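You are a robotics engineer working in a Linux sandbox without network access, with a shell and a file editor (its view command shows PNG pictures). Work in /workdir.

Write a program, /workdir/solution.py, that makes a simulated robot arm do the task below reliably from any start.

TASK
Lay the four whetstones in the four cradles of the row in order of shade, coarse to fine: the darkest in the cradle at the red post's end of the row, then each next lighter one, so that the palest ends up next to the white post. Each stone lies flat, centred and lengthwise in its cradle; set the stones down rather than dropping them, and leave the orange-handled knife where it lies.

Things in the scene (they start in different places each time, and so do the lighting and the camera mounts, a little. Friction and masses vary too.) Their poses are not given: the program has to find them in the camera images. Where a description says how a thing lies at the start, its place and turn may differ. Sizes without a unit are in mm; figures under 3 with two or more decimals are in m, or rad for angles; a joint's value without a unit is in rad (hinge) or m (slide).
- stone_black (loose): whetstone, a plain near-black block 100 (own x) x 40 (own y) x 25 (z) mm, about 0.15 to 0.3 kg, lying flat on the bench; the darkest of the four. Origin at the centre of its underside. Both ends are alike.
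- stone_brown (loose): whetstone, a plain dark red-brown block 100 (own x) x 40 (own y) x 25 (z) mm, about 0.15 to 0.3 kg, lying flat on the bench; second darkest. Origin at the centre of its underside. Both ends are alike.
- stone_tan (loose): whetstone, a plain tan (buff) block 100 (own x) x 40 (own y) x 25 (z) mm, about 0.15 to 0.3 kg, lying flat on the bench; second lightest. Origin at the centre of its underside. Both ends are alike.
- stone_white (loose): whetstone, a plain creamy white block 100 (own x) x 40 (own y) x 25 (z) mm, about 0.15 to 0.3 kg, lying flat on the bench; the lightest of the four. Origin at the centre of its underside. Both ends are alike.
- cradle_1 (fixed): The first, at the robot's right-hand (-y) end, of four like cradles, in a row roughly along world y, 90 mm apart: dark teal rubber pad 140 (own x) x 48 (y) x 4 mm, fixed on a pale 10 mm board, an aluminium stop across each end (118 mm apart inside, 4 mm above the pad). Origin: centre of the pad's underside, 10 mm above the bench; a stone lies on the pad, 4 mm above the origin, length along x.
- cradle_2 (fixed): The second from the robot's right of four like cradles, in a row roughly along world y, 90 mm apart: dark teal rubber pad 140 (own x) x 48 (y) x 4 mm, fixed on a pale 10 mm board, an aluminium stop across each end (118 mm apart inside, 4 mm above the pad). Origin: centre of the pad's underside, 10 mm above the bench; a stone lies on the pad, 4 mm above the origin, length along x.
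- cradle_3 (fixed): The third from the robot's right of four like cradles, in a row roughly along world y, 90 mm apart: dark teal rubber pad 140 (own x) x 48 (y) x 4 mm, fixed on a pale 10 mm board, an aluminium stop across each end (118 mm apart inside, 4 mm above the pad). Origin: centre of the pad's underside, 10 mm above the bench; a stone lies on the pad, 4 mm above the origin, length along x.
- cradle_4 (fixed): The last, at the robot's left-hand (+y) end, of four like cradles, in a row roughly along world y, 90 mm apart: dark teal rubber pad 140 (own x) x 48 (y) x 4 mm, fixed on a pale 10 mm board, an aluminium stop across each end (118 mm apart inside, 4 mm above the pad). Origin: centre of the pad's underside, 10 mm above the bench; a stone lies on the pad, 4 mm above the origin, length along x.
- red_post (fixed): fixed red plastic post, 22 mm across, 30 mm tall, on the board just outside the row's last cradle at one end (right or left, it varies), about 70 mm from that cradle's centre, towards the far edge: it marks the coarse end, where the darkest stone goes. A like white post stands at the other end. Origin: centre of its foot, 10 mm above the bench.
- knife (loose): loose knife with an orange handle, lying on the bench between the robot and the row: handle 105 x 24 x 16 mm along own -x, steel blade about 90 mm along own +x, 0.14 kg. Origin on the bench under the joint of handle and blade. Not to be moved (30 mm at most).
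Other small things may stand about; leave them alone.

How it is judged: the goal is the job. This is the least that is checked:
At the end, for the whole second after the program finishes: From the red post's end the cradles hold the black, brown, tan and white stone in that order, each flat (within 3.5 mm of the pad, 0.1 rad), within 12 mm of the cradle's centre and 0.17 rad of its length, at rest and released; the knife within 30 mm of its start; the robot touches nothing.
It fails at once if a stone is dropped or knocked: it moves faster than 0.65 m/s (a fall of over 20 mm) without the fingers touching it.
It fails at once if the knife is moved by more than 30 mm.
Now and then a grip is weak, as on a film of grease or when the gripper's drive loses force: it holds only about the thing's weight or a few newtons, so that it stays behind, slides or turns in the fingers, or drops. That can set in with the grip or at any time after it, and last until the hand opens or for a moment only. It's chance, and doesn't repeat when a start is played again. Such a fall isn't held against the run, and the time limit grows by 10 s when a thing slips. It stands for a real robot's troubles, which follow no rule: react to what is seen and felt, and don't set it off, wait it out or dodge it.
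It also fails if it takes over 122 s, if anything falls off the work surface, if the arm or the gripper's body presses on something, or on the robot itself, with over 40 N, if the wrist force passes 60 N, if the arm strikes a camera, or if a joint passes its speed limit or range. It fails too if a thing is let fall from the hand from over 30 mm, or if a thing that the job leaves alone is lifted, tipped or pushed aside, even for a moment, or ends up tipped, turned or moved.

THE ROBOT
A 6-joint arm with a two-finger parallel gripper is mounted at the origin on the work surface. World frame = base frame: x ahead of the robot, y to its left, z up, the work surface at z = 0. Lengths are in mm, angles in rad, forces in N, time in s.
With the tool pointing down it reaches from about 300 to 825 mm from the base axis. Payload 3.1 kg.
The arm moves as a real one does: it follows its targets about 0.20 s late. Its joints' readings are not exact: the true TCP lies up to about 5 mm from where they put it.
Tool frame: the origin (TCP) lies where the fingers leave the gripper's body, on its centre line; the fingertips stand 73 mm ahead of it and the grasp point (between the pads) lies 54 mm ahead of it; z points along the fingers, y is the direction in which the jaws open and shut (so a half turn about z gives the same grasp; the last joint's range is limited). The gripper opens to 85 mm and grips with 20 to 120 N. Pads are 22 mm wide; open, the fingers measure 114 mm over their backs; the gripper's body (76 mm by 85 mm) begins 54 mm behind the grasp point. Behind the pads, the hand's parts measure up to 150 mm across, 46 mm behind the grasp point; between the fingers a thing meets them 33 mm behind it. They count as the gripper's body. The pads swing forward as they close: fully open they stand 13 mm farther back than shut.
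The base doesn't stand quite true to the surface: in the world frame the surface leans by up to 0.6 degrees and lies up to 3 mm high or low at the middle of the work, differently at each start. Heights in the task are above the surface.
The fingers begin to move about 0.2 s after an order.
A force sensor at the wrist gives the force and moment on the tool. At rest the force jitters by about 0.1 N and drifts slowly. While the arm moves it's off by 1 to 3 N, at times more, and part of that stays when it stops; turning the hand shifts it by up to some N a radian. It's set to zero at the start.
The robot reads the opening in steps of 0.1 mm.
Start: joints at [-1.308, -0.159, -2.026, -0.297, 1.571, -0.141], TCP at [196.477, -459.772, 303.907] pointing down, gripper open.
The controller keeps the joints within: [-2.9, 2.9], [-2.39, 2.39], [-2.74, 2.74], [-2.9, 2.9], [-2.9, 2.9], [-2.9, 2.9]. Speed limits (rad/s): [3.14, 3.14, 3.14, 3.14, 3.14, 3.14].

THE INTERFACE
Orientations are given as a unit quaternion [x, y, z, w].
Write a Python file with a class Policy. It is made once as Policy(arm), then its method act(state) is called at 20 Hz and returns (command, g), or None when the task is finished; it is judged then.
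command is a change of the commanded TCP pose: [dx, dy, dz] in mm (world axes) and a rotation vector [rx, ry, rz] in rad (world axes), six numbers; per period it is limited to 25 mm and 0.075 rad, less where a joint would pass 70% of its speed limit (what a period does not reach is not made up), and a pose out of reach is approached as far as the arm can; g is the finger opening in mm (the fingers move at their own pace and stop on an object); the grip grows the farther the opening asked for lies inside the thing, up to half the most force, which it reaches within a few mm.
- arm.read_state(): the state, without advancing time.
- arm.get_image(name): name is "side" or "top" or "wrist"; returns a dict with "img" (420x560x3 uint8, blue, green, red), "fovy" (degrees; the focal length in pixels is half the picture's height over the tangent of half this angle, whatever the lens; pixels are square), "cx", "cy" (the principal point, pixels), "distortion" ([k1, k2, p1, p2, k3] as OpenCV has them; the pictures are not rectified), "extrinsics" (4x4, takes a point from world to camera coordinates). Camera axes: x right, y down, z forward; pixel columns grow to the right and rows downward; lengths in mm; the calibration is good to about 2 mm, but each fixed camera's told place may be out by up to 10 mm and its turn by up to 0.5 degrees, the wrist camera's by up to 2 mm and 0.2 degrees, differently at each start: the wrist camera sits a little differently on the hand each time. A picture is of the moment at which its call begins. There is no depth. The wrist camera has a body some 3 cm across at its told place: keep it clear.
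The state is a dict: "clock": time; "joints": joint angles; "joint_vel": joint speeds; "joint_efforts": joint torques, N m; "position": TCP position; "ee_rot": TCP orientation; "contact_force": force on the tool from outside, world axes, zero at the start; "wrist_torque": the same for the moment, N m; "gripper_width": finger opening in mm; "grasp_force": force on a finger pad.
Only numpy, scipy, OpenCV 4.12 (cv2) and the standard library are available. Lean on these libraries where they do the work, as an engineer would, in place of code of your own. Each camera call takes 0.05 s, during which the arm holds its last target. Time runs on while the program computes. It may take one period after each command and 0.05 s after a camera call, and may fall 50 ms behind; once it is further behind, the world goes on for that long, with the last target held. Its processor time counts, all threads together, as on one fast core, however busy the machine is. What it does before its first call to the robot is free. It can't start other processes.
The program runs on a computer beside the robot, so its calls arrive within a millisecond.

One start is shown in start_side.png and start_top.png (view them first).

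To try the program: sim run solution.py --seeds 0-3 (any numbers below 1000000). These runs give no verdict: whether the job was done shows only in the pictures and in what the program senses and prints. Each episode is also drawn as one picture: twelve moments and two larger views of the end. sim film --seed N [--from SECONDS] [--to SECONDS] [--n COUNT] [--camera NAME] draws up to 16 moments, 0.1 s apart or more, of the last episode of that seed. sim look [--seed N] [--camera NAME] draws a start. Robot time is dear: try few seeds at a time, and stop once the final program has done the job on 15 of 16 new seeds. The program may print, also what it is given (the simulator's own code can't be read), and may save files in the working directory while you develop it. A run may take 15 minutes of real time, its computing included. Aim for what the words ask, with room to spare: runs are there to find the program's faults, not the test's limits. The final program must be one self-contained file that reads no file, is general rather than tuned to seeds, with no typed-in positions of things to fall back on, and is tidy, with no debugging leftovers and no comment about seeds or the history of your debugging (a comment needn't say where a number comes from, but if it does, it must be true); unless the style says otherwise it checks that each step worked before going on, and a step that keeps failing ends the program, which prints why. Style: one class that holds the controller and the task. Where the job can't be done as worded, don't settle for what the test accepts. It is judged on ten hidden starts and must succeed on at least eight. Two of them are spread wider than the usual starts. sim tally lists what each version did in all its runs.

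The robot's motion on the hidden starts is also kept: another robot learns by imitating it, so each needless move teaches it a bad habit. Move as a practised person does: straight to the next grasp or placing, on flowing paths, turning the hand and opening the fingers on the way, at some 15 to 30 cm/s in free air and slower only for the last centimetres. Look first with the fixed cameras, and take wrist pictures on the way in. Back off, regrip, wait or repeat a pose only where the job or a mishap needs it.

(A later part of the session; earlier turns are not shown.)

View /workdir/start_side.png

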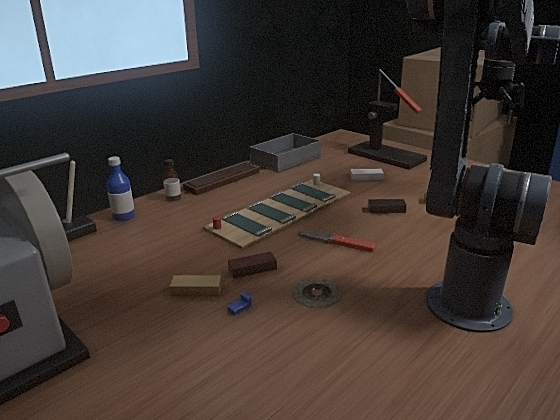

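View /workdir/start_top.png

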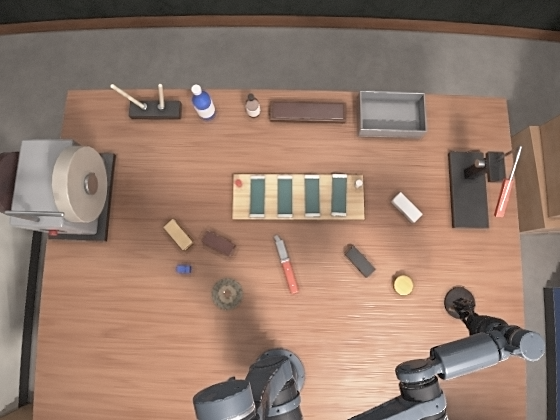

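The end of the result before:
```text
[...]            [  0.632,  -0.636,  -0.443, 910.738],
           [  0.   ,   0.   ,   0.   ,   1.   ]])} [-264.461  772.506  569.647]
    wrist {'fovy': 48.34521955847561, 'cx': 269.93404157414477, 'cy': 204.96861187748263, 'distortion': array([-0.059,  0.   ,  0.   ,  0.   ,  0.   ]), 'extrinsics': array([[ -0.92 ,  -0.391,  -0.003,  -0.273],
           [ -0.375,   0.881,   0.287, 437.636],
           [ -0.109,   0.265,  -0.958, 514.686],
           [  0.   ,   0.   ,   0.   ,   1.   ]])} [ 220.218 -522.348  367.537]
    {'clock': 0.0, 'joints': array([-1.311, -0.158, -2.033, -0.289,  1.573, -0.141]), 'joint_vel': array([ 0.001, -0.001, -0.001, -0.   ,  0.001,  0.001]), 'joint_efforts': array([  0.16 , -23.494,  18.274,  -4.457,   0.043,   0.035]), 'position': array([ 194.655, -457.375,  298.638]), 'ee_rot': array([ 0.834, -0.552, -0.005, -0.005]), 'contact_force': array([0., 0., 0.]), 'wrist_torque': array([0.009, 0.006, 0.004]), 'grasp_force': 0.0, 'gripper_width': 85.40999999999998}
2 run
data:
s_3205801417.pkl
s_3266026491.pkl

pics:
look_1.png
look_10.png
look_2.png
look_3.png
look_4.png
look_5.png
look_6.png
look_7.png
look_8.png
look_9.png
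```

```bash
cd /workdir; mkdir -p looks; for i in 0 1 2 3 4 5 6 7; do cp pics/look_$((i+1)).png looks/top_$i.png; done; time (for s in $(seq 8 47); do f=$(sim look --seed $s --camera top | awk '{print $2}'); cp $f looks/top_$s.png; done)
python3 -c "
import cv2,numpy as np
I=[cv2.imread(f'looks/top_{i}.png')[90:330,70:500] for i in range(8,48)]
cv2.imwrite('m.png',np.vstack([np.hstack(I[4*r:4*r+4]) for r in range(5)]))
cv2.imwrite('m2.png',np.vstack([np.hstack(I[4*r:4*r+4]) for r in range(5,10)]))
import pickle
d=pickle.load(open('data/s_3205801417.pkl','rb'))
cv2.imwrite('m3.png',cv2.resize(d['side']['img'],None,fx=2.5,fy=2.5,interpolation=cv2.INTER_CUBIC))
"
```

View /workdir/m.png

View /workdir/m2.png

View /workdir/m3.png

```text

real	1m19.992s
user	0m1.318s
sys	0m0.445s
```

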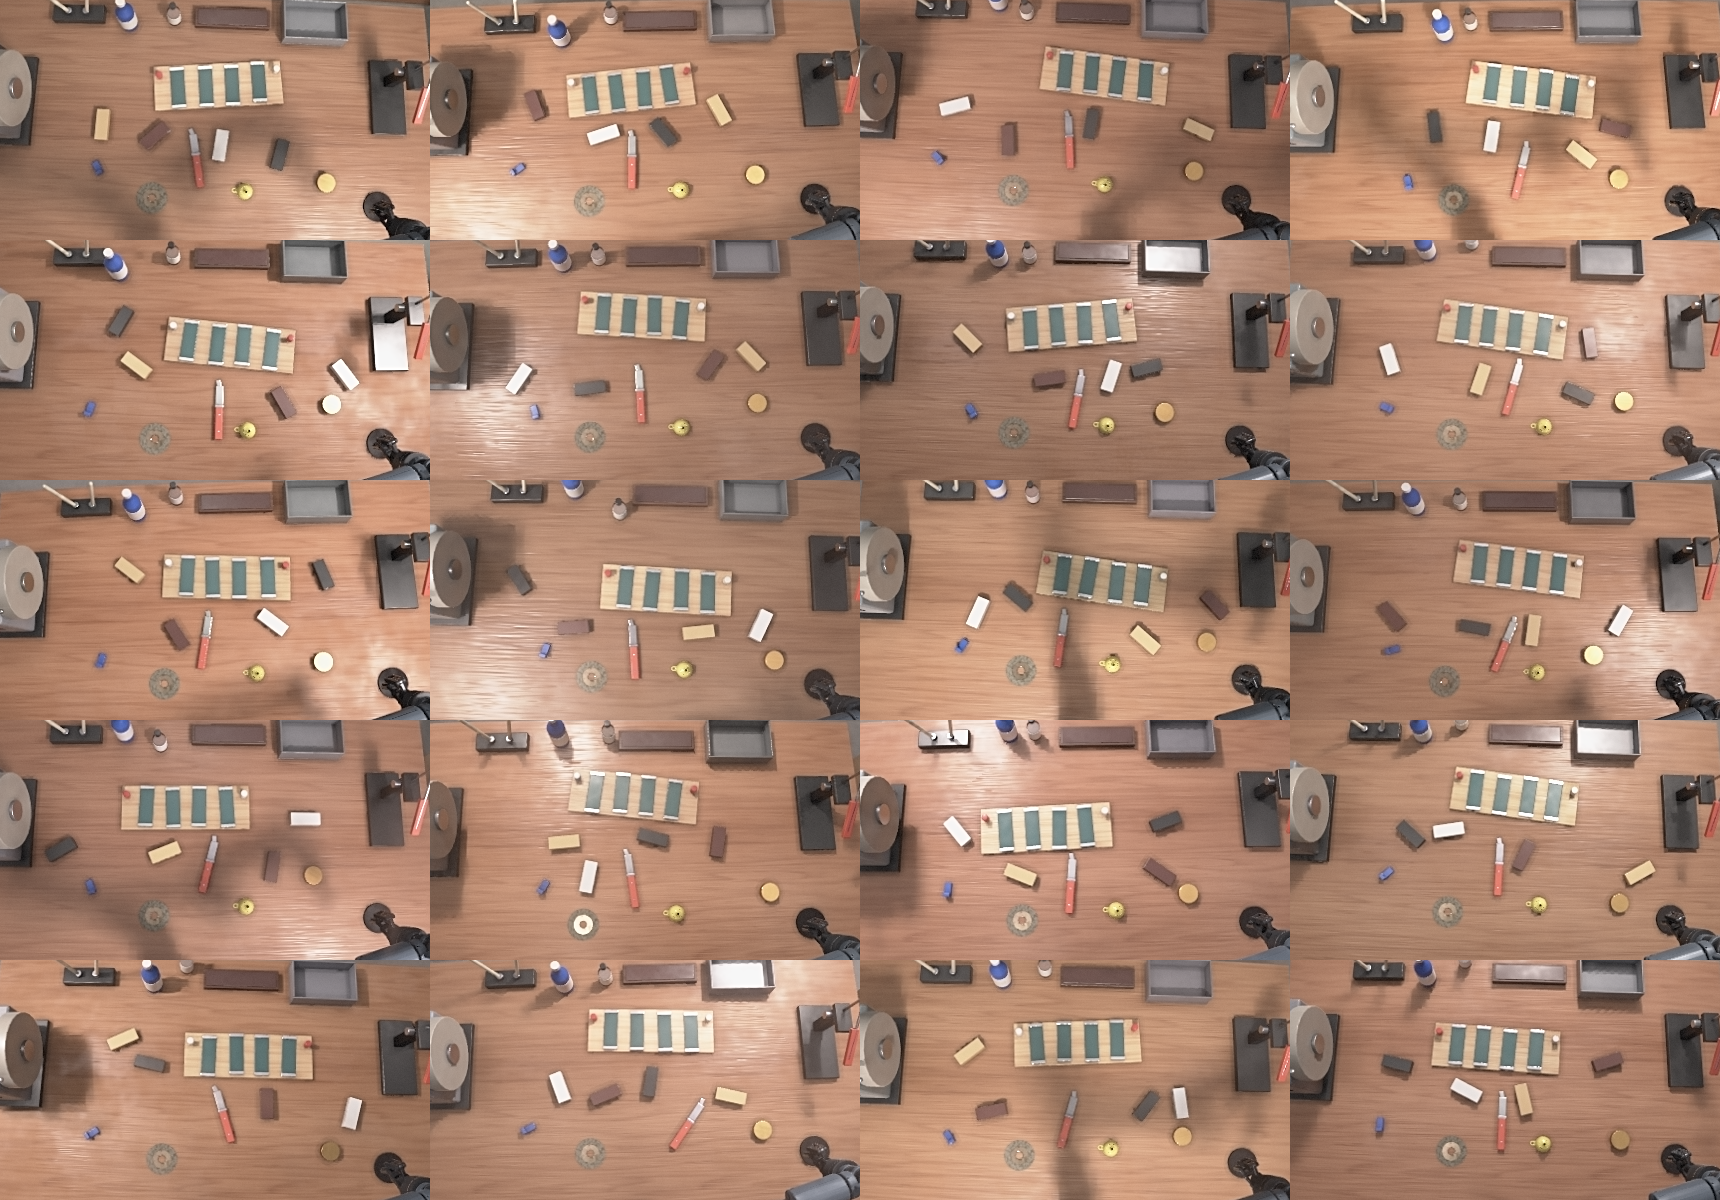

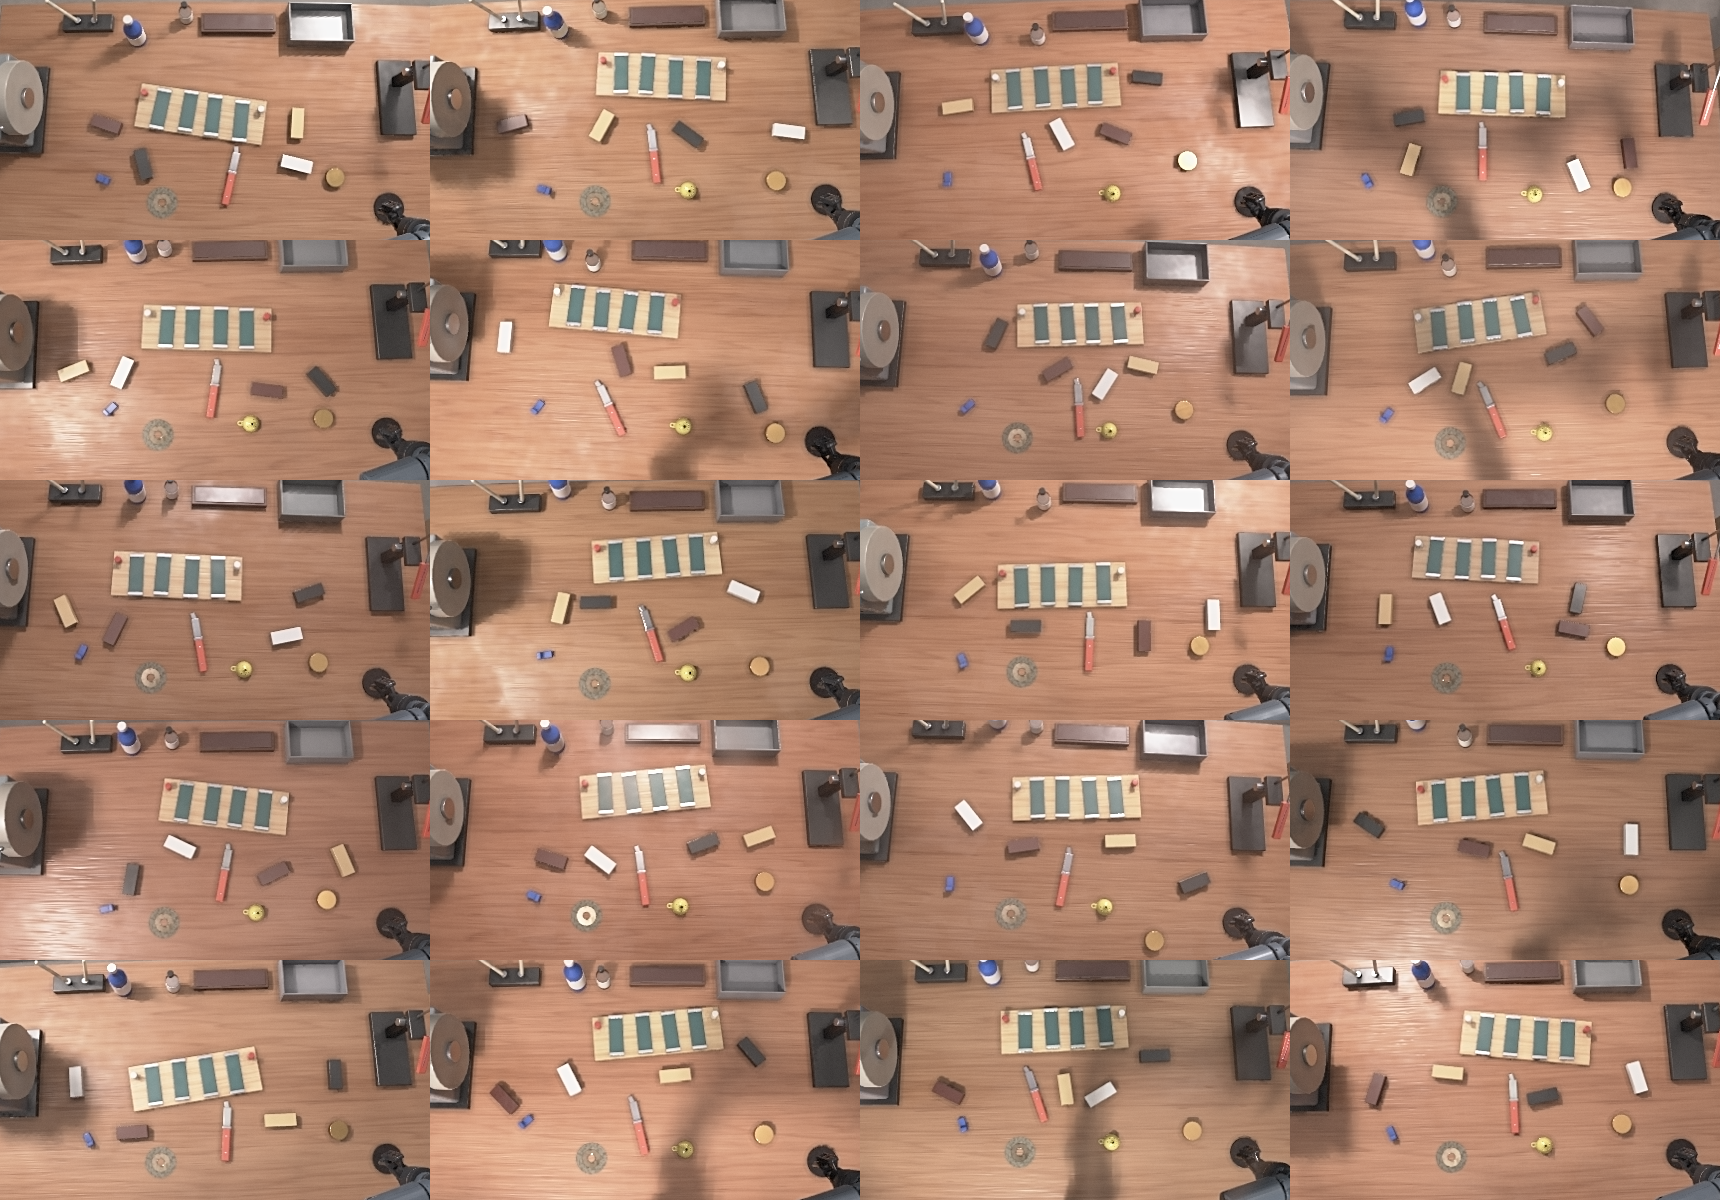

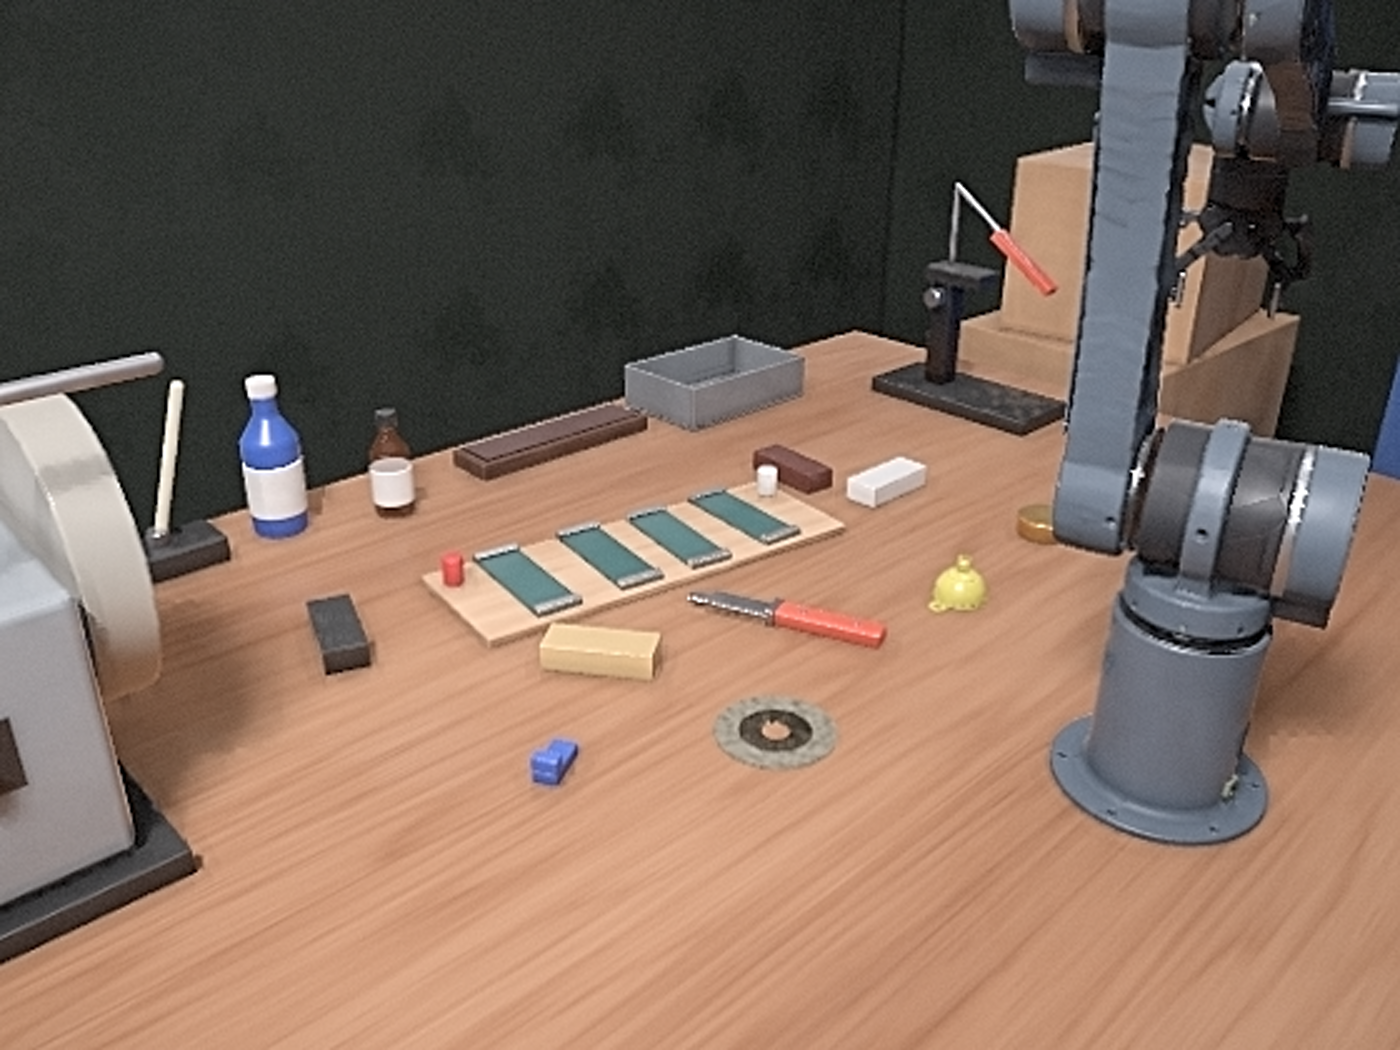

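```bash
cd /workdir; cat > det.py <<'E'
import cv2, numpy as np, pickle, time
cv2.setNumThreads(1)
def project(view, P):
    E=np.asarray(view['extrinsics']); c=P@E[:3,:3].T+E[:3,3]
    z=np.maximum(c[...,2],1); x=c[...,0]/z; y=c[...,1]/z
    k1,k2,p1,p2,k3=view['distortion']; r=np.minimum(x*x+y*y,1.5)
    g=1+r*(k1+r*(k2+r*k3)); f=210/np.tan(np.radians(view['fovy'])/2)
    return np.stack([view['cx']+f*(x*g+2*p1*x*y+p2*(r+2*x*x)), view['cy']+f*(y*g+p1*(r+2*y*y)+2*p2*x*y)],-1)
def plan(view,c,half,z,res):
    xs=c[0]+np.arange(-half[0],half[0]+1e-6,res); ys=c[1]+np.arange(-half[1],half[1]+1e-6,res)
    X,Y=np.meshgrid(xs,ys); uv=project(view,np.stack([X,Y,np.full_like(X,z)],-1)).astype(np.float32)
    return cv2.remap(view['img'],uv,None,cv2.INTER_LINEAR,borderMode=cv2.BORDER_REPLICATE),xs,ys
def feat(img):
    l=np.log(img.astype(np.float32)+12)
    return cv2.transform(l,np.array([[.2,.2,.2],[-1,0,1],[-1,2,-1]],np.float32))
def blocks(F,res,angles,L=100,W=40):
    h,w=F.shape[:2]; best=np.full((h,w),-9,np.float32); arg=np.zeros((h,w),np.float32)
    F4=np.dstack([F,(F*F).sum(2)])
    for a in angles:
        c,s=abs(np.cos(a)),abs(np.sin(a))
        W2,H2=int(w*c+h*s),int(w*s+h*c)
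        M=cv2.getRotationMatrix2D(((w-1)/2,(h-1)/2),np.degrees(a),1); M[:,2]+=((W2-w)/2,(H2-h)/2)
        R=cv2.warpAffine(F4,M,(W2,H2),borderMode=cv2.BORDER_REPLICATE)
        n=lambda mm:2*int(round((mm/res-1)/2))+1
        I=cv2.blur(R,(n(L-14),n(W-12)))
        sd=np.sqrt(np.maximum(I[...,3]-(I[...,:3]**2).sum(2),0))
        A=cv2.blur(R,(n(L-14),1)); B=cv2.blur(R,(1,n(W-12)))
        ds=[]
        for S,ax,o in((A,0,W/2+6),(B,1,L/2+6)):
            for sg in(1,-1):
                D=(np.roll(S,sg*int(round(o/res)),ax)-I)[...,:3]
                ds.append(np.sqrt(np.einsum('ijk,ijk->ij',D,D)))
        ds=np.array(ds)
        sc=(0.5*ds.min(0)+0.5*ds.mean(0))/(sd+0.04)
        sc=cv2.warpAffine(sc,M,(w,h),flags=cv2.INTER_LINEAR|cv2.WARP_INVERSE_MAP)
        m=sc>best; best[m]=sc[m]; arg[m]=a
    return best,arg
if __name__=='__main__':
    d=pickle.load(open('data/s_3205801417.pkl','rb'))['top']
    out=[]
    for s in range(48):
        v=dict(d,img=cv2.imread(f'looks/top_{s}.png'))
        t=time.time()
        im,xs,ys=plan(v,(520,0),(300,580),25,4); F=feat(im)
        b,a=blocks(F,4,np.arange(18)*np.pi/18)
        t=time.time()-t
        big=cv2.resize(im,None,fx=2,fy=2); r=[]
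        for k in range(11):
            j,i=np.unravel_index(b.argmax(),b.shape); sc=b[j,i]; cv2.circle(b,(int(i),int(j)),10,-9,-1)
            cv2.polylines(big,[cv2.boxPoints(((2*i,2*j),(50,20),np.degrees(a[j,i]))).astype(int)],True,(0,255,0))
            cv2.putText(big,f'{sc:.1f}',(2*i,2*j),0,.45,(255,0,0),1)
            r.append((round(float(sc),1),int(xs[i]),int(ys[j]),im[j-1:j+2,i-1:i+2].mean((0,1)).astype(int).tolist()))
        out.append(big); print(s,round(t,2),[x[0] for x in r])
    for k in range(4): cv2.imwrite(f'm{k}.png',np.vstack([np.hstack(out[12*k+6*r:12*k+6*r+6]) for r in range(2)]))
E
python3 det.py
```

View /workdir/m1.png

```text
Traceback (most recent call last):
  File "/workdir/det.py", line 50, in <module>
    cv2.polylines(big,[cv2.boxPoints(((2*i,2*j),(50,20),np.degrees(a[j,i]))).astype(int)],True,(0,255,0))
                       ~~~~~~~~~~~~~^^^^^^^^^^^^^^^^^^^^^^^^^^^^^^^^^^^^^^^^
cv2.error: OpenCV(4.12.0) :-1: error: (-5:Bad argument) in function 'boxPoints'
> Overload resolution failed:
>  - Can't parse ''box' center point'. Sequence item with index 0 has a wrong type
>  - Can't parse ''box' center point'. Sequence item with index 0 has a wrong type
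```

```text
The path /workdir/m1.png does not exist. Please provide a valid path.
```

```bash
cd /workdir; sed -i 's/((2\*i,2\*j),(50,20),np.degrees(a\[j,i\]))/((2.*i,2.*j),(50,20),float(np.degrees(a[j,i])))/' det.py; python3 det.py
```

View /workdir/m1.png

```text
0 0.14 [9.7, 5.4, 4.4, 3.0, 2.9, 2.9, 2.9, 2.8, 2.7, 2.7, 2.6]
1 0.14 [10.3, 6.0, 4.0, 3.4, 3.1, 3.0, 3.0, 3.0, 2.9, 2.9, 2.7]
2 0.15 [8.6, 5.0, 4.5, 3.9, 3.4, 3.1, 2.9, 2.9, 2.6, 2.4, 2.3]
3 0.16 [8.4, 5.4, 3.6, 3.3, 3.3, 3.3, 3.1, 2.8, 2.7, 2.6, 2.6]
4 0.14 [8.8, 4.5, 3.7, 3.6, 3.5, 3.5, 3.3, 2.9, 2.9, 2.4, 2.4]
5 0.15 [9.3, 4.9, 3.6, 3.2, 3.2, 3.0, 2.9, 2.8, 2.8, 2.7, 2.7]
6 0.15 [8.1, 4.8, 3.4, 2.9, 2.9, 2.8, 2.7, 2.6, 2.6, 2.4, 2.4]
7 0.16 [8.5, 5.7, 3.9, 3.0, 3.0, 2.8, 2.7, 2.6, 2.5, 2.5, 2.5]
8 0.15 [7.5, 5.8, 3.5, 3.3, 3.2, 3.2, 2.9, 2.8, 2.7, 2.7, 2.6]
9 0.14 [8.4, 5.5, 3.9, 3.6, 3.4, 3.4, 3.3, 3.1, 3.0, 2.5, 2.5]
10 0.15 [7.5, 5.6, 3.4, 3.1, 3.0, 2.8, 2.7, 2.7, 2.6, 2.6, 2.5]
11 0.15 [8.0, 4.5, 3.5, 3.1, 2.9, 2.9, 2.8, 2.8, 2.7, 2.5, 2.5]
12 0.15 [8.0, 7.1, 7.0, 4.3, 4.3, 3.1, 3.1, 3.1, 2.9, 2.8, 2.8]
13 0.14 [5.5, 5.2, 3.0, 2.9, 2.8, 2.7, 2.5, 2.2, 2.2, 2.1, 2.1]
14 0.13 [8.8, 5.4, 3.6, 2.9, 2.8, 2.7, 2.7, 2.7, 2.7, 2.6, 2.6]
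15 0.14 [7.6, 5.5, 3.4, 3.2, 3.1, 3.0, 2.7, 2.7, 2.7, 2.6, 2.6]
16 0.13 [9.8, 6.0, 4.3, 3.7, 3.7, 3.6, 3.5, 3.5, 3.4, 3.2, 2.9]
17 0.13 [8.4, 6.3, 2.8, 2.8, 2.7, 2.5, 2.5, 2.5, 2.4, 2.2, 2.1]
18 0.13 [8.2, 6.0, 4.1, 2.9, 2.9, 2.9, 2.8, 2.7, 2.7, 2.4, 2.4]
19 0.15 [6.8, 4.7, 3.3, 3.1, 3.0, 2.9, 2.9, 2.8, 2.8, 2.8, 2.7]
20 0.14 [8.1, 6.5, 3.3, 3.3, 3.2, 3.1, 3.1, 2.7, 2.3, 2.2, 2.1]
21 0.14 [7.5, 5.1, 3.3, 2.7, 2.6, 2.6, 2.5, 2.5, 2.4, 2.4, 2.4]
22 0.15 [6.7, 6.0, 4.4, 3.3, 3.1, 3.1, 2.9, 2.7, 2.7, 2.5, 2.5]
23 0.16 [9.0, 6.2, 4.7, 3.4, 3.3, 3.2, 2.8, 2.7, 2.7, 2.7, 2.6]
24 0.18 [6.4, 6.0, 3.7, 3.6, 3.5, 3.5, 3.3, 3.0, 2.8, 2.4, 2.4]
25 0.16 [9.0, 5.1, 3.1, 3.0, 2.9, 2.8, 2.7, 2.5, 2.5, 2.5, 2.4]
26 0.16 [7.4, 4.9, 3.7, 3.7, 3.2, 3.1, 3.1, 2.8, 2.8, 2.7, 2.5]
27 0.16 [9.1, 5.4, 3.7, 3.3, 3.2, 3.0, 2.9, 2.9, 2.9, 2.8, 2.7]
28 0.16 [9.4, 7.0, 4.7, 4.1, 3.9, 3.9, 3.3, 3.0, 3.0, 2.9, 2.8]
29 0.15 [7.3, 6.3, 3.7, 3.3, 3.2, 3.0, 3.0, 3.0, 2.7, 2.6, 2.5]
30 0.17 [8.4, 5.6, 4.5, 3.7, 3.1, 3.1, 3.1, 3.0, 2.9, 2.9, 2.8]
31 0.17 [8.2, 4.1, 3.7, 3.4, 3.4, 3.3, 3.1, 2.7, 2.6, 2.5, 2.4]
32 0.17 [7.2, 5.9, 3.8, 3.6, 3.5, 3.2, 3.1, 2.7, 2.5, 2.4, 2.3]
33 0.16 [8.7, 7.2, 4.1, 3.4, 3.2, 3.1, 3.0, 2.9, 2.8, 2.8, 2.8]
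34 0.18 [6.9, 4.6, 4.0, 3.4, 3.3, 3.1, 3.0, 2.9, 2.9, 2.9, 2.8]
35 0.15 [5.1, 4.3, 3.2, 3.1, 2.6, 2.6, 2.4, 2.4, 2.4, 2.2, 2.0]
36 0.15 [9.7, 6.6, 3.3, 3.3, 3.0, 2.9, 2.6, 2.6, 2.5, 2.5, 2.4]
37 0.17 [7.2, 5.6, 4.6, 3.7, 3.6, 3.4, 3.4, 3.2, 2.9, 2.9, 2.5]
38 0.16 [9.0, 5.7, 4.0, 3.3, 3.1, 2.9, 2.8, 2.8, 2.8, 2.8, 2.7]
39 0.16 [8.6, 6.9, 4.1, 3.9, 3.6, 3.5, 3.3, 3.3, 3.1, 3.1, 3.1]
40 0.16 [8.5, 4.8, 3.4, 3.4, 3.2, 3.1, 3.0, 2.9, 2.9, 2.5, 2.3]
41 0.17 [8.4, 5.5, 3.8, 2.4, 2.3, 2.3, 2.3, 2.1, 2.1, 2.1, 2.0]
42 0.17 [7.9, 7.1, 4.2, 3.7, 3.0, 2.9, 2.8, 2.7, 2.7, 2.6, 2.5]
43 0.18 [8.3, 5.9, 3.4, 3.3, 3.3, 3.1, 2.9, 2.8, 2.6, 2.6, 2.5]
44 0.2 [6.8, 5.1, 4.3, 3.5, 3.4, 3.2, 2.8, 2.8, 2.7, 2.7, 2.5]
45 0.17 [8.1, 6.0, 4.0, 3.1, 3.1, 3.0, 3.0, 3.0, 2.8, 2.7, 2.6]
46 0.15 [5.6, 5.4, 3.9, 3.4, 3.3, 3.1, 3.1, 2.9, 2.6, 2.5, 2.5]
47 0.17 [6.7, 5.5, 3.9, 3.5, 3.1, 3.0, 3.0, 2.7, 2.7, 2.6, 2.5]
/workdir/det.py:52: RuntimeWarning: Mean of empty slice.
  r.append((round(float(sc),1),int(xs[i]),int(ys[j]),im[j-1:j+2,i-1:i+2].mean((0,1)).astype(int).tolist()))
numpy/_core/_methods.py:136: RuntimeWarning: invalid value encountered in divide
  ret = um.true_divide(
/workdir/det.py:52: RuntimeWarning: invalid value encountered in cast
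  r.append((round(float(sc),1),int(xs[i]),int(ys[j]),im[j-1:j+2,i-1:i+2].mean((0,1)).astype(int).tolist()))
```

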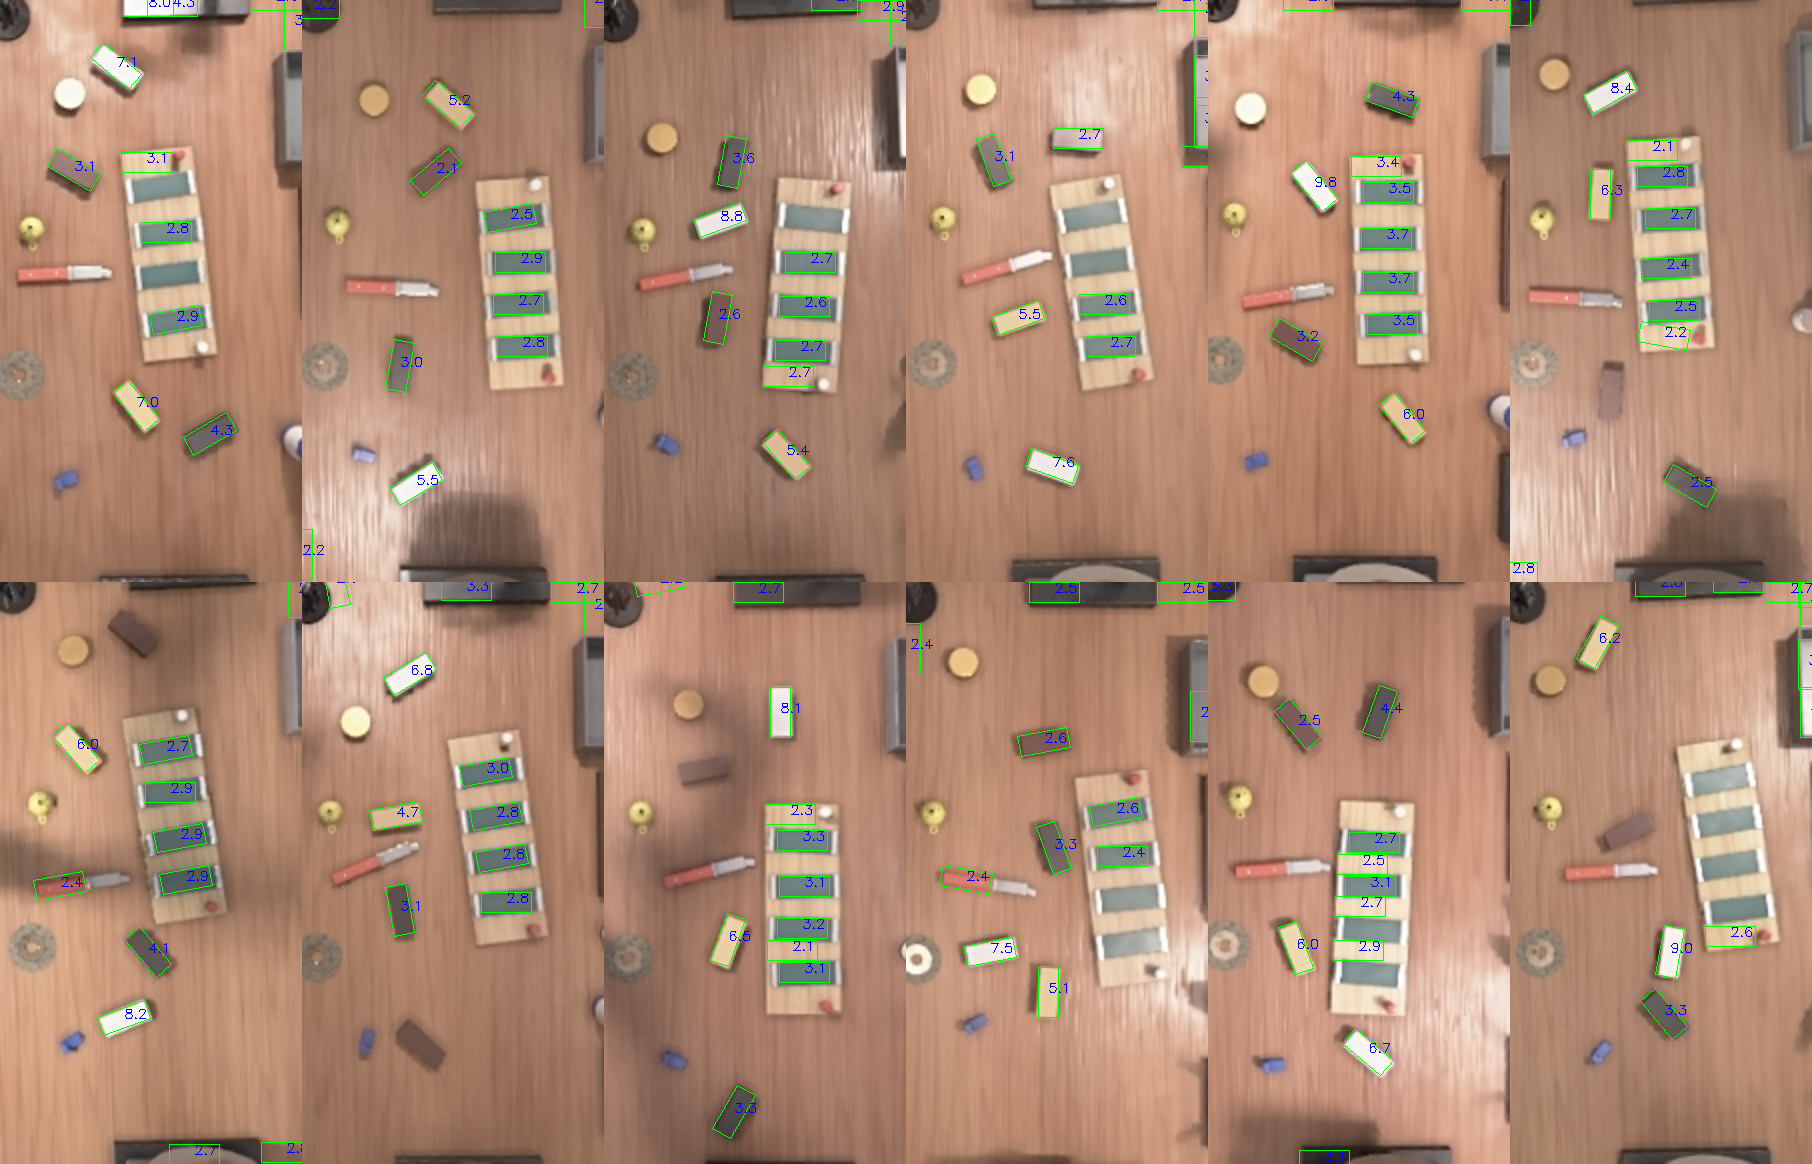

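```bash
cd /workdir; cat > det2.py <<'E'
from det import *
def rot(a): return np.array([[np.cos(a),-np.sin(a)],[np.sin(a),np.cos(a)]])
def board(v):
    res=4; im,xs,ys=plan(v,(600,0),(300,500),14,res)
    f=im.astype(np.float32)+12; teal=np.log(f[...,1]/f[...,2])
    best=(-9,)
    g=np.mgrid[-56:57,-30:31][::-1].transpose(1,2,0)*res
    for a in np.radians(np.arange(-30,31,2.5)):
        p=g@rot(a); 
        inb=(abs(p[...,0])<58)&(abs(p[...,1])<200)
        pad=inb&(abs(abs(abs(p[...,1])-90)-45)<24)
        r=cv2.matchTemplate(teal,(pad/pad.sum()-(inb&~pad)/(inb&~pad).sum()).astype(np.float32),cv2.TM_CCORR)
        _,m,_,(i,j)=cv2.minMaxLoc(r)
        if m>best[0]: best=(m,xs[i+30],ys[j+56],a)
    return best
if __name__=='__main__':
    d=pickle.load(open('data/s_3205801417.pkl','rb'))['top']
    for s in range(48):
        v=dict(d,img=cv2.imread(f'looks/top_{s}.png'))
        t=time.time(); B=board(v); t=time.time()-t
        im,xs,ys=plan(v,(500,0),(360,620),25,4); F=feat(im)
        b,a=blocks(F,4,np.arange(18)*np.pi/18)
        X,Y=np.meshgrid(xs,ys); p=(np.stack([X,Y],-1)-B[1:3])@rot(B[3])
        b[(abs(p[...,0])<80)&(abs(p[...,1])<220)]=0
        b[(np.hypot(X,Y)>800)|(np.hypot(X,Y)<280)|(X<200)|(abs(Y)>560)]=0
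        r=[]
        for k in range(6):
            j,i=np.unravel_index(b.argmax(),b.shape); sc=b[j,i]; cv2.circle(b,(int(i),int(j)),11,-9,-1)
            r.append(f'{sc:.1f} {int(xs[i])},{int(ys[j])} {im[j-1:j+2,i-1:i+2].mean((0,1)).astype(int).tolist()}')
        print(s,np.round(B,2),' | '.join(r))
    print(t)
E
python3 det2.py
```

```text
0 [ 2.20e-01  5.64e+02  4.40e+01 -1.70e-01] 9.7 488,-280 [241, 243, 245] | 5.9 428,208 [189, 230, 244] | 4.7 616,360 [95, 97, 102] | 2.4 592,-228 [95, 101, 138] | 1.8 412,56 [212, 214, 222] | 1.8 424,520 [135, 168, 223]
1 [1.90e-01 6.20e+02 1.08e+02 1.30e-01] 10.3 436,-468 [226, 230, 235] | 6.0 464,-200 [170, 215, 237] | 3.8 472,-4 [97, 100, 105] | 3.0 388,468 [95, 103, 145] | 1.9 440,500 [123, 154, 212] | 1.7 396,64 [220, 224, 233]
2 [ 2.5e-01  6.8e+02 -4.0e+00 -1.7e-01] 9.0 452,-248 [216, 219, 226] | 4.6 408,-408 [129, 167, 199] | 4.1 504,160 [86, 87, 92] | 3.9 476,476 [75, 78, 91] | 2.0 396,-20 [105, 119, 216] | 1.7 484,-56 [144, 146, 155]
3 [ 1.80e-01  6.48e+02 -2.40e+01  0.00e+00] 8.3 440,104 [243, 244, 246] | 6.0 476,-120 [165, 212, 234] | 3.4 600,-352 [86, 87, 91] | 2.4 444,340 [110, 115, 150] | 2.0 368,-12 [126, 141, 235] | 1.6 460,-24 [211, 211, 226]
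4 [ 2.50e-01  5.52e+02  1.60e+01 -1.70e-01] 8.8 532,340 [233, 236, 241] | 4.5 392,236 [158, 204, 231] | 3.6 484,-372 [76, 77, 81] | 2.4 368,-232 [98, 104, 138] | 2.2 328,-24 [127, 144, 241] | 2.1 460,560 [61, 62, 65]
5 [ 2.40e-01  6.56e+02 -4.40e+01 -9.00e-02] 9.1 528,236 [238, 240, 243] | 5.5 484,-360 [139, 179, 211] | 3.5 368,-252 [80, 81, 84] | 2.4 492,84 [89, 94, 127] | 2.0 336,8 [112, 126, 222] | 1.8 772,4 [106, 129, 169]
6 [1.90e-01 5.68e+02 8.00e+00 0.00e+00] 8.2 384,220 [236, 239, 243] | 5.4 604,-296 [141, 182, 215] | 3.3 532,320 [82, 87, 97] | 2.9 376,-236 [106, 114, 143] | 2.2 312,-8 [92, 105, 182] | 1.8 408,-20 [163, 162, 177]
7 [ 1.80e-01  6.60e+02 -1.08e+02 -1.30e-01] 8.1 424,248 [241, 242, 245] | 6.0 488,124 [177, 218, 239] | 3.8 492,-120 [97, 98, 103] | 2.7 472,-388 [93, 97, 133] | 2.4 360,-28 [121, 135, 233] | 2.1 756,-224 [126, 151, 200]
8 [ 2.20e-01  6.24e+02 -3.60e+01  4.00e-02] 7.5 424,-40 [198, 203, 212] | 5.8 496,344 [144, 188, 219] | 2.8 392,-232 [83, 85, 89] | 2.2 340,32 [83, 95, 172] | 2.1 456,172 [81, 86, 118] | 2.1 504,-560 [77, 79, 83]
9 [2.40e-01 6.08e+02 2.40e+01 9.00e-02] 8.2 460,112 [243, 244, 246] | 5.0 536,-264 [159, 208, 234] | 3.7 464,-84 [83, 86, 91] | 2.5 560,340 [98, 105, 143] | 2.0 336,24 [123, 141, 237] | 1.9 428,20 [191, 195, 205]
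10 [ 2.50e-01  6.60e+02 -1.24e+02 -1.30e-01] 7.1 556,368 [227, 230, 237] | 5.4 468,-428 [120, 153, 182] | 3.7 492,-76 [80, 83, 91] | 2.7 440,192 [91, 98, 130] | 2.4 400,-4 [104, 119, 215] | 1.9 492,-4 [160, 159, 169]
11 [ 1.80e-01  6.16e+02 -1.12e+02 -1.70e-01] 8.3 456,20 [229, 233, 238] | 4.5 388,-268 [177, 223, 242] | 3.6 484,204 [80, 82, 86] | 2.1 476,-380 [92, 99, 136] | 2.1 564,560 [136, 151, 168] | 2.1 304,348 [121, 155, 211]
12 [ 2.30e-01  5.56e+02 -7.60e+01 -1.30e-01] 6.9 452,-448 [247, 247, 247] | 6.6 492,232 [166, 210, 233] | 4.6 640,288 [98, 99, 104] | 3.1 364,-244 [120, 125, 156] | 2.0 300,-36 [120, 136, 233] | 1.9 396,-40 [226, 230, 233]
13 [ 2.00e-01  6.56e+02 -1.60e+01 -9.00e-02] 5.2 448,388 [242, 243, 245] | 4.7 512,-372 [141, 180, 213] | 2.8 416,156 [107, 110, 119] | 2.0 488,-236 [85, 91, 122] | 2.0 448,-4 [206, 212, 216] | 2.0 352,-8 [110, 125, 219]
14 [ 2.10e-01  6.28e+02 -1.20e+01  9.00e-02] 8.5 452,-140 [226, 229, 235] | 5.3 584,328 [148, 185, 217] | 3.5 476,-252 [94, 96, 101] | 2.7 448,56 [84, 89, 118] | 2.6 336,-20 [103, 117, 215] | 2.1 784,-88 [117, 138, 179]
15 [ 1.50e-01  6.08e+02 -1.60e+01 -1.70e-01] 8.6 512,352 [229, 233, 238] | 5.8 444,56 [165, 208, 233] | 3.2 396,-256 [119, 124, 135] | 2.7 564,-304 [186, 192, 216] | 2.1 376,-36 [122, 138, 231] | 1.9 476,560 [60, 63, 71]
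16 [ 2.20e-01  5.84e+02 -6.40e+01 -4.00e-02] 9.7 432,-208 [243, 244, 245] | 6.3 608,256 [153, 196, 226] | 4.0 588,-380 [103, 104, 109] | 3.1 396,100 [84, 89, 122] | 2.2 304,-276 [139, 167, 217] | 2.0 436,552 [46, 47, 49]
17 [ 2.0e-01  5.4e+02 -9.6e+01 -9.0e-02] 7.8 420,-396 [228, 230, 236] | 6.3 400,-192 [157, 199, 227] | 2.7 580,392 [92, 95, 103] | 2.0 420,208 [121, 127, 161] | 1.8 304,16 [130, 145, 234] | 1.7 400,20 [182, 182, 194]
18 [ 2.30e-01  5.76e+02 -1.16e+02 -1.70e-01] 7.9 468,292 [241, 242, 244] | 5.6 372,-248 [171, 217, 237] | 3.7 516,160 [86, 88, 91] | 2.5 340,28 [89, 102, 186] | 2.3 488,-480 [68, 72, 97] | 2.2 492,560 [51, 52, 54]
19 [ 2.30e-01  6.16e+02 -7.20e+01 -1.30e-01] 6.7 436,-396 [239, 240, 243] | 4.4 408,-112 [146, 184, 216] | 3.1 416,72 [77, 80, 89] | 2.2 460,344 [72, 79, 109] | 1.9 324,-4 [102, 115, 204] | 1.8 472,-484 [164, 183, 221]
20 [2.4e-01 6.2e+02 7.2e+01 0.0e+00] 8.1 572,-320 [224, 225, 233] | 6.6 468,140 [162, 207, 233] | 3.3 480,484 [71, 72, 77] | 2.1 384,8 [87, 96, 176] | 1.8 476,-16 [181, 176, 186] | 1.7 360,440 [87, 102, 135]
21 [ 1.60e-01  6.56e+02  1.20e+01 -9.00e-02] 7.0 392,156 [228, 232, 238] | 5.1 504,240 [161, 204, 231] | 3.2 516,-48 [94, 99, 108] | 2.6 500,-260 [85, 91, 123] | 2.4 340,16 [109, 125, 220] | 1.9 756,-136 [128, 155, 206]
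22 [1.70e-01 5.48e+02 7.20e+01 4.00e-02] 7.1 540,360 [244, 244, 246] | 6.0 396,152 [173, 215, 238] | 4.3 564,-324 [85, 85, 90] | 2.5 400,-296 [87, 92, 125] | 2.3 416,-12 [219, 218, 225] | 2.0 328,-4 [116, 130, 230]
23 [ 1.5e-01  6.6e+02 -6.0e+01 -1.3e-01] 8.6 540,160 [237, 240, 243] | 6.4 396,-456 [160, 205, 231] | 3.5 528,284 [91, 93, 98] | 2.8 772,-120 [151, 174, 215] | 2.5 376,0 [114, 129, 228] | 2.1 456,-84 [100, 105, 135]
24 [ 2.50e-01  5.92e+02 -1.36e+02 -4.00e-02] 6.4 392,-464 [210, 213, 222] | 5.6 648,280 [171, 214, 237] | 3.2 564,192 [106, 110, 120] | 2.4 428,-188 [83, 92, 126] | 2.0 352,-60 [107, 122, 223] | 1.8 760,-112 [112, 140, 188]
25 [ 1.10e-01  6.72e+02 -4.40e+01 -4.00e-02] 8.9 484,252 [238, 240, 243] | 5.2 452,-300 [178, 219, 240] | 3.3 500,-40 [104, 107, 119] | 2.6 460,104 [103, 110, 144] | 2.3 328,-136 [117, 133, 230] | 1.6 784,-156 [151, 177, 223]
26 [ 2.20e-01  6.36e+02 -3.20e+01  4.00e-02] 7.4 424,-364 [199, 202, 212] | 4.8 604,324 [161, 206, 231] | 3.1 420,-252 [85, 89, 96] | 2.7 408,244 [96, 104, 141] | 2.3 336,12 [91, 103, 180] | 1.9 364,332 [128, 159, 209]
27 [ 2.2e-01  6.2e+02  4.0e+00 -9.0e-02] 9.5 472,100 [224, 227, 233] | 5.2 444,-84 [144, 184, 216] | 3.5 564,328 [83, 84, 88] | 2.9 564,-364 [83, 88, 119] | 2.7 332,-12 [99, 112, 205] | 1.9 424,-16 [196, 197, 204]
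28 [ 2.10e-01  5.28e+02  2.40e+01 -1.70e-01] 9.1 360,-284 [236, 238, 241] | 7.1 496,-292 [173, 217, 238] | 3.8 368,208 [84, 86, 89] | 2.9 496,332 [92, 97, 126] | 2.3 448,556 [55, 56, 58] | 2.1 284,-64 [108, 123, 222]
29 [ 2.30e-01  6.56e+02 -8.00e+01 -9.00e-02] 6.8 464,-492 [230, 234, 238] | 6.1 492,116 [177, 221, 240] | 3.6 456,-160 [82, 84, 88] | 2.3 768,-120 [116, 149, 202] | 2.1 448,-44 [213, 213, 220] | 2.1 444,560 [41, 42, 44]
30 [2.2e-01 6.2e+02 4.0e+01 4.0e-02] 8.1 460,20 [232, 235, 240] | 6.1 556,360 [145, 186, 220] | 3.7 648,-264 [85, 87, 93] | 2.8 460,-156 [93, 98, 131] | 2.0 480,-44 [114, 142, 197] | 1.8 424,128 [215, 217, 227]
31 [ 2.00e-01  5.96e+02 -2.00e+01 -4.00e-02] 8.1 328,-252 [245, 246, 247] | 4.2 380,280 [129, 166, 198] | 3.6 516,288 [77, 79, 83] | 2.1 456,48 [178, 180, 193] | 2.0 360,48 [123, 138, 237] | 2.0 396,-424 [74, 79, 108]
32 [2.40e-01 6.16e+02 4.00e+00 0.00e+00] 7.0 468,276 [243, 245, 246] | 5.8 476,436 [193, 224, 240] | 4.1 432,-368 [70, 72, 75] | 2.6 404,-188 [84, 90, 122] | 2.0 488,544 [70, 83, 110] | 1.9 424,512 [149, 174, 218]
33 [ 2.2e-01  6.8e+02  7.2e+01 -9.0e-02] 8.7 588,440 [242, 243, 245] | 7.2 464,-100 [175, 220, 240] | 4.4 384,-376 [97, 98, 102] | 2.8 504,52 [103, 109, 146] | 1.9 568,504 [124, 156, 208] | 1.7 524,500 [128, 160, 214]
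34 [ 1.60e-01  6.32e+02 -4.40e+01  4.00e-02] 7.9 428,-120 [219, 222, 230] | 4.8 488,-244 [154, 192, 224] | 3.1 596,236 [81, 85, 97] | 2.4 476,32 [88, 95, 125] | 2.2 308,-40 [101, 116, 205] | 1.8 404,-32 [157, 159, 172]
35 [1.9e-01 6.4e+02 6.0e+01 1.3e-01] 5.8 440,236 [207, 211, 220] | 3.9 448,116 [124, 157, 188] | 3.1 528,-208 [90, 94, 104] | 2.1 308,0 [120, 137, 230] | 2.0 636,-308 [100, 106, 136] | 1.7 396,40 [156, 159, 169]
36 [ 1.90e-01  5.88e+02  1.00e+02 -4.00e-02] 10.4 388,-252 [221, 222, 230] | 5.3 472,464 [142, 179, 213] | 3.4 524,-332 [77, 79, 88] | 2.9 416,300 [92, 97, 126] | 2.1 328,24 [102, 115, 211] | 1.9 420,36 [179, 178, 185]
37 [ 2.30e-01  6.52e+02 -6.40e+01  4.00e-02] 7.8 528,-348 [223, 226, 233] | 5.1 484,252 [170, 215, 237] | 4.6 500,136 [84, 85, 90] | 2.9 412,-148 [83, 88, 122] | 2.1 412,488 [147, 176, 219] | 1.8 356,-52 [114, 129, 226]
38 [1.8e-01 5.6e+02 2.0e+01 4.0e-02] 9.0 452,-472 [237, 240, 243] | 5.7 544,320 [152, 196, 225] | 4.0 420,136 [86, 90, 99] | 3.1 384,-244 [87, 95, 129] | 2.3 328,-68 [112, 128, 225] | 2.0 424,-72 [192, 197, 207]
39 [ 2.20e-01  6.48e+02  7.20e+01 -4.00e-02] 9.3 484,188 [218, 222, 230] | 6.9 480,364 [136, 174, 209] | 3.1 412,-244 [98, 102, 130] | 2.9 512,-264 [124, 127, 134] | 2.5 764,-184 [112, 136, 186] | 2.3 764,16 [113, 137, 185]
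40 [ 2.20e-01  6.24e+02 -5.60e+01 -1.30e-01] 9.8 484,88 [230, 233, 239] | 4.2 436,-436 [133, 171, 205] | 3.5 380,248 [107, 111, 121] | 2.2 396,-208 [95, 101, 130] | 1.9 356,-40 [114, 128, 223] | 1.7 452,-60 [172, 176, 188]
41 [ 9.00e-02  6.64e+02 -2.80e+01  9.00e-02] 8.3 444,120 [236, 239, 243] | 5.9 516,-400 [153, 196, 229] | 3.8 492,-212 [100, 104, 116] | 2.3 448,284 [93, 100, 135] | 2.3 352,-16 [117, 133, 231] | 1.8 444,-4 [221, 224, 237]
42 [ 1.40e-01  6.52e+02 -3.20e+01  0.00e+00] 7.6 592,324 [236, 237, 242] | 7.1 504,-172 [171, 213, 236] | 4.0 364,-404 [91, 94, 105] | 2.8 492,144 [101, 107, 141] | 2.2 344,20 [113, 128, 224] | 1.9 436,0 [173, 173, 187]
43 [2.60e-01 6.52e+02 5.20e+01 9.00e-02] 8.3 504,-436 [216, 220, 225] | 6.5 492,-132 [145, 189, 220] | 3.3 560,424 [74, 77, 80] | 2.5 480,80 [79, 84, 115] | 2.2 492,-508 [95, 117, 157] | 2.1 328,-40 [107, 121, 218]
44 [2.00e-01 5.16e+02 4.40e+01 1.30e-01] 6.8 376,-232 [160, 206, 232] | 5.2 504,432 [181, 185, 194] | 4.3 520,-416 [76, 77, 81] | 3.4 340,244 [110, 115, 147] | 2.2 536,504 [70, 84, 110] | 2.2 296,-52 [119, 135, 230]
45 [ 2.30e-01  6.72e+02 -6.40e+01  9.00e-02] 7.9 512,224 [242, 243, 246] | 6.0 520,-120 [171, 216, 239] | 4.1 596,-376 [69, 71, 75] | 2.1 448,436 [78, 85, 125] | 1.9 428,496 [126, 157, 215] | 1.8 316,-8 [127, 145, 241]
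46 [2.30e-01 6.84e+02 8.00e+00 4.00e-02] 6.2 476,8 [157, 203, 229] | 5.6 456,-104 [187, 192, 201] | 3.9 584,-288 [73, 75, 77] | 2.8 468,388 [74, 80, 116] | 2.1 420,92 [117, 134, 233] | 1.9 488,500 [91, 118, 162]
47 [ 2.00e-01  6.52e+02 -9.60e+01 -9.00e-02] 6.4 512,-456 [227, 230, 236] | 5.4 532,160 [171, 216, 238] | 3.6 452,-144 [80, 82, 86] | 2.7 484,400 [101, 106, 140] | 2.5 388,-52 [112, 127, 228] | 2.4 784,-96 [122, 150, 206]
0.01428842544555664
```

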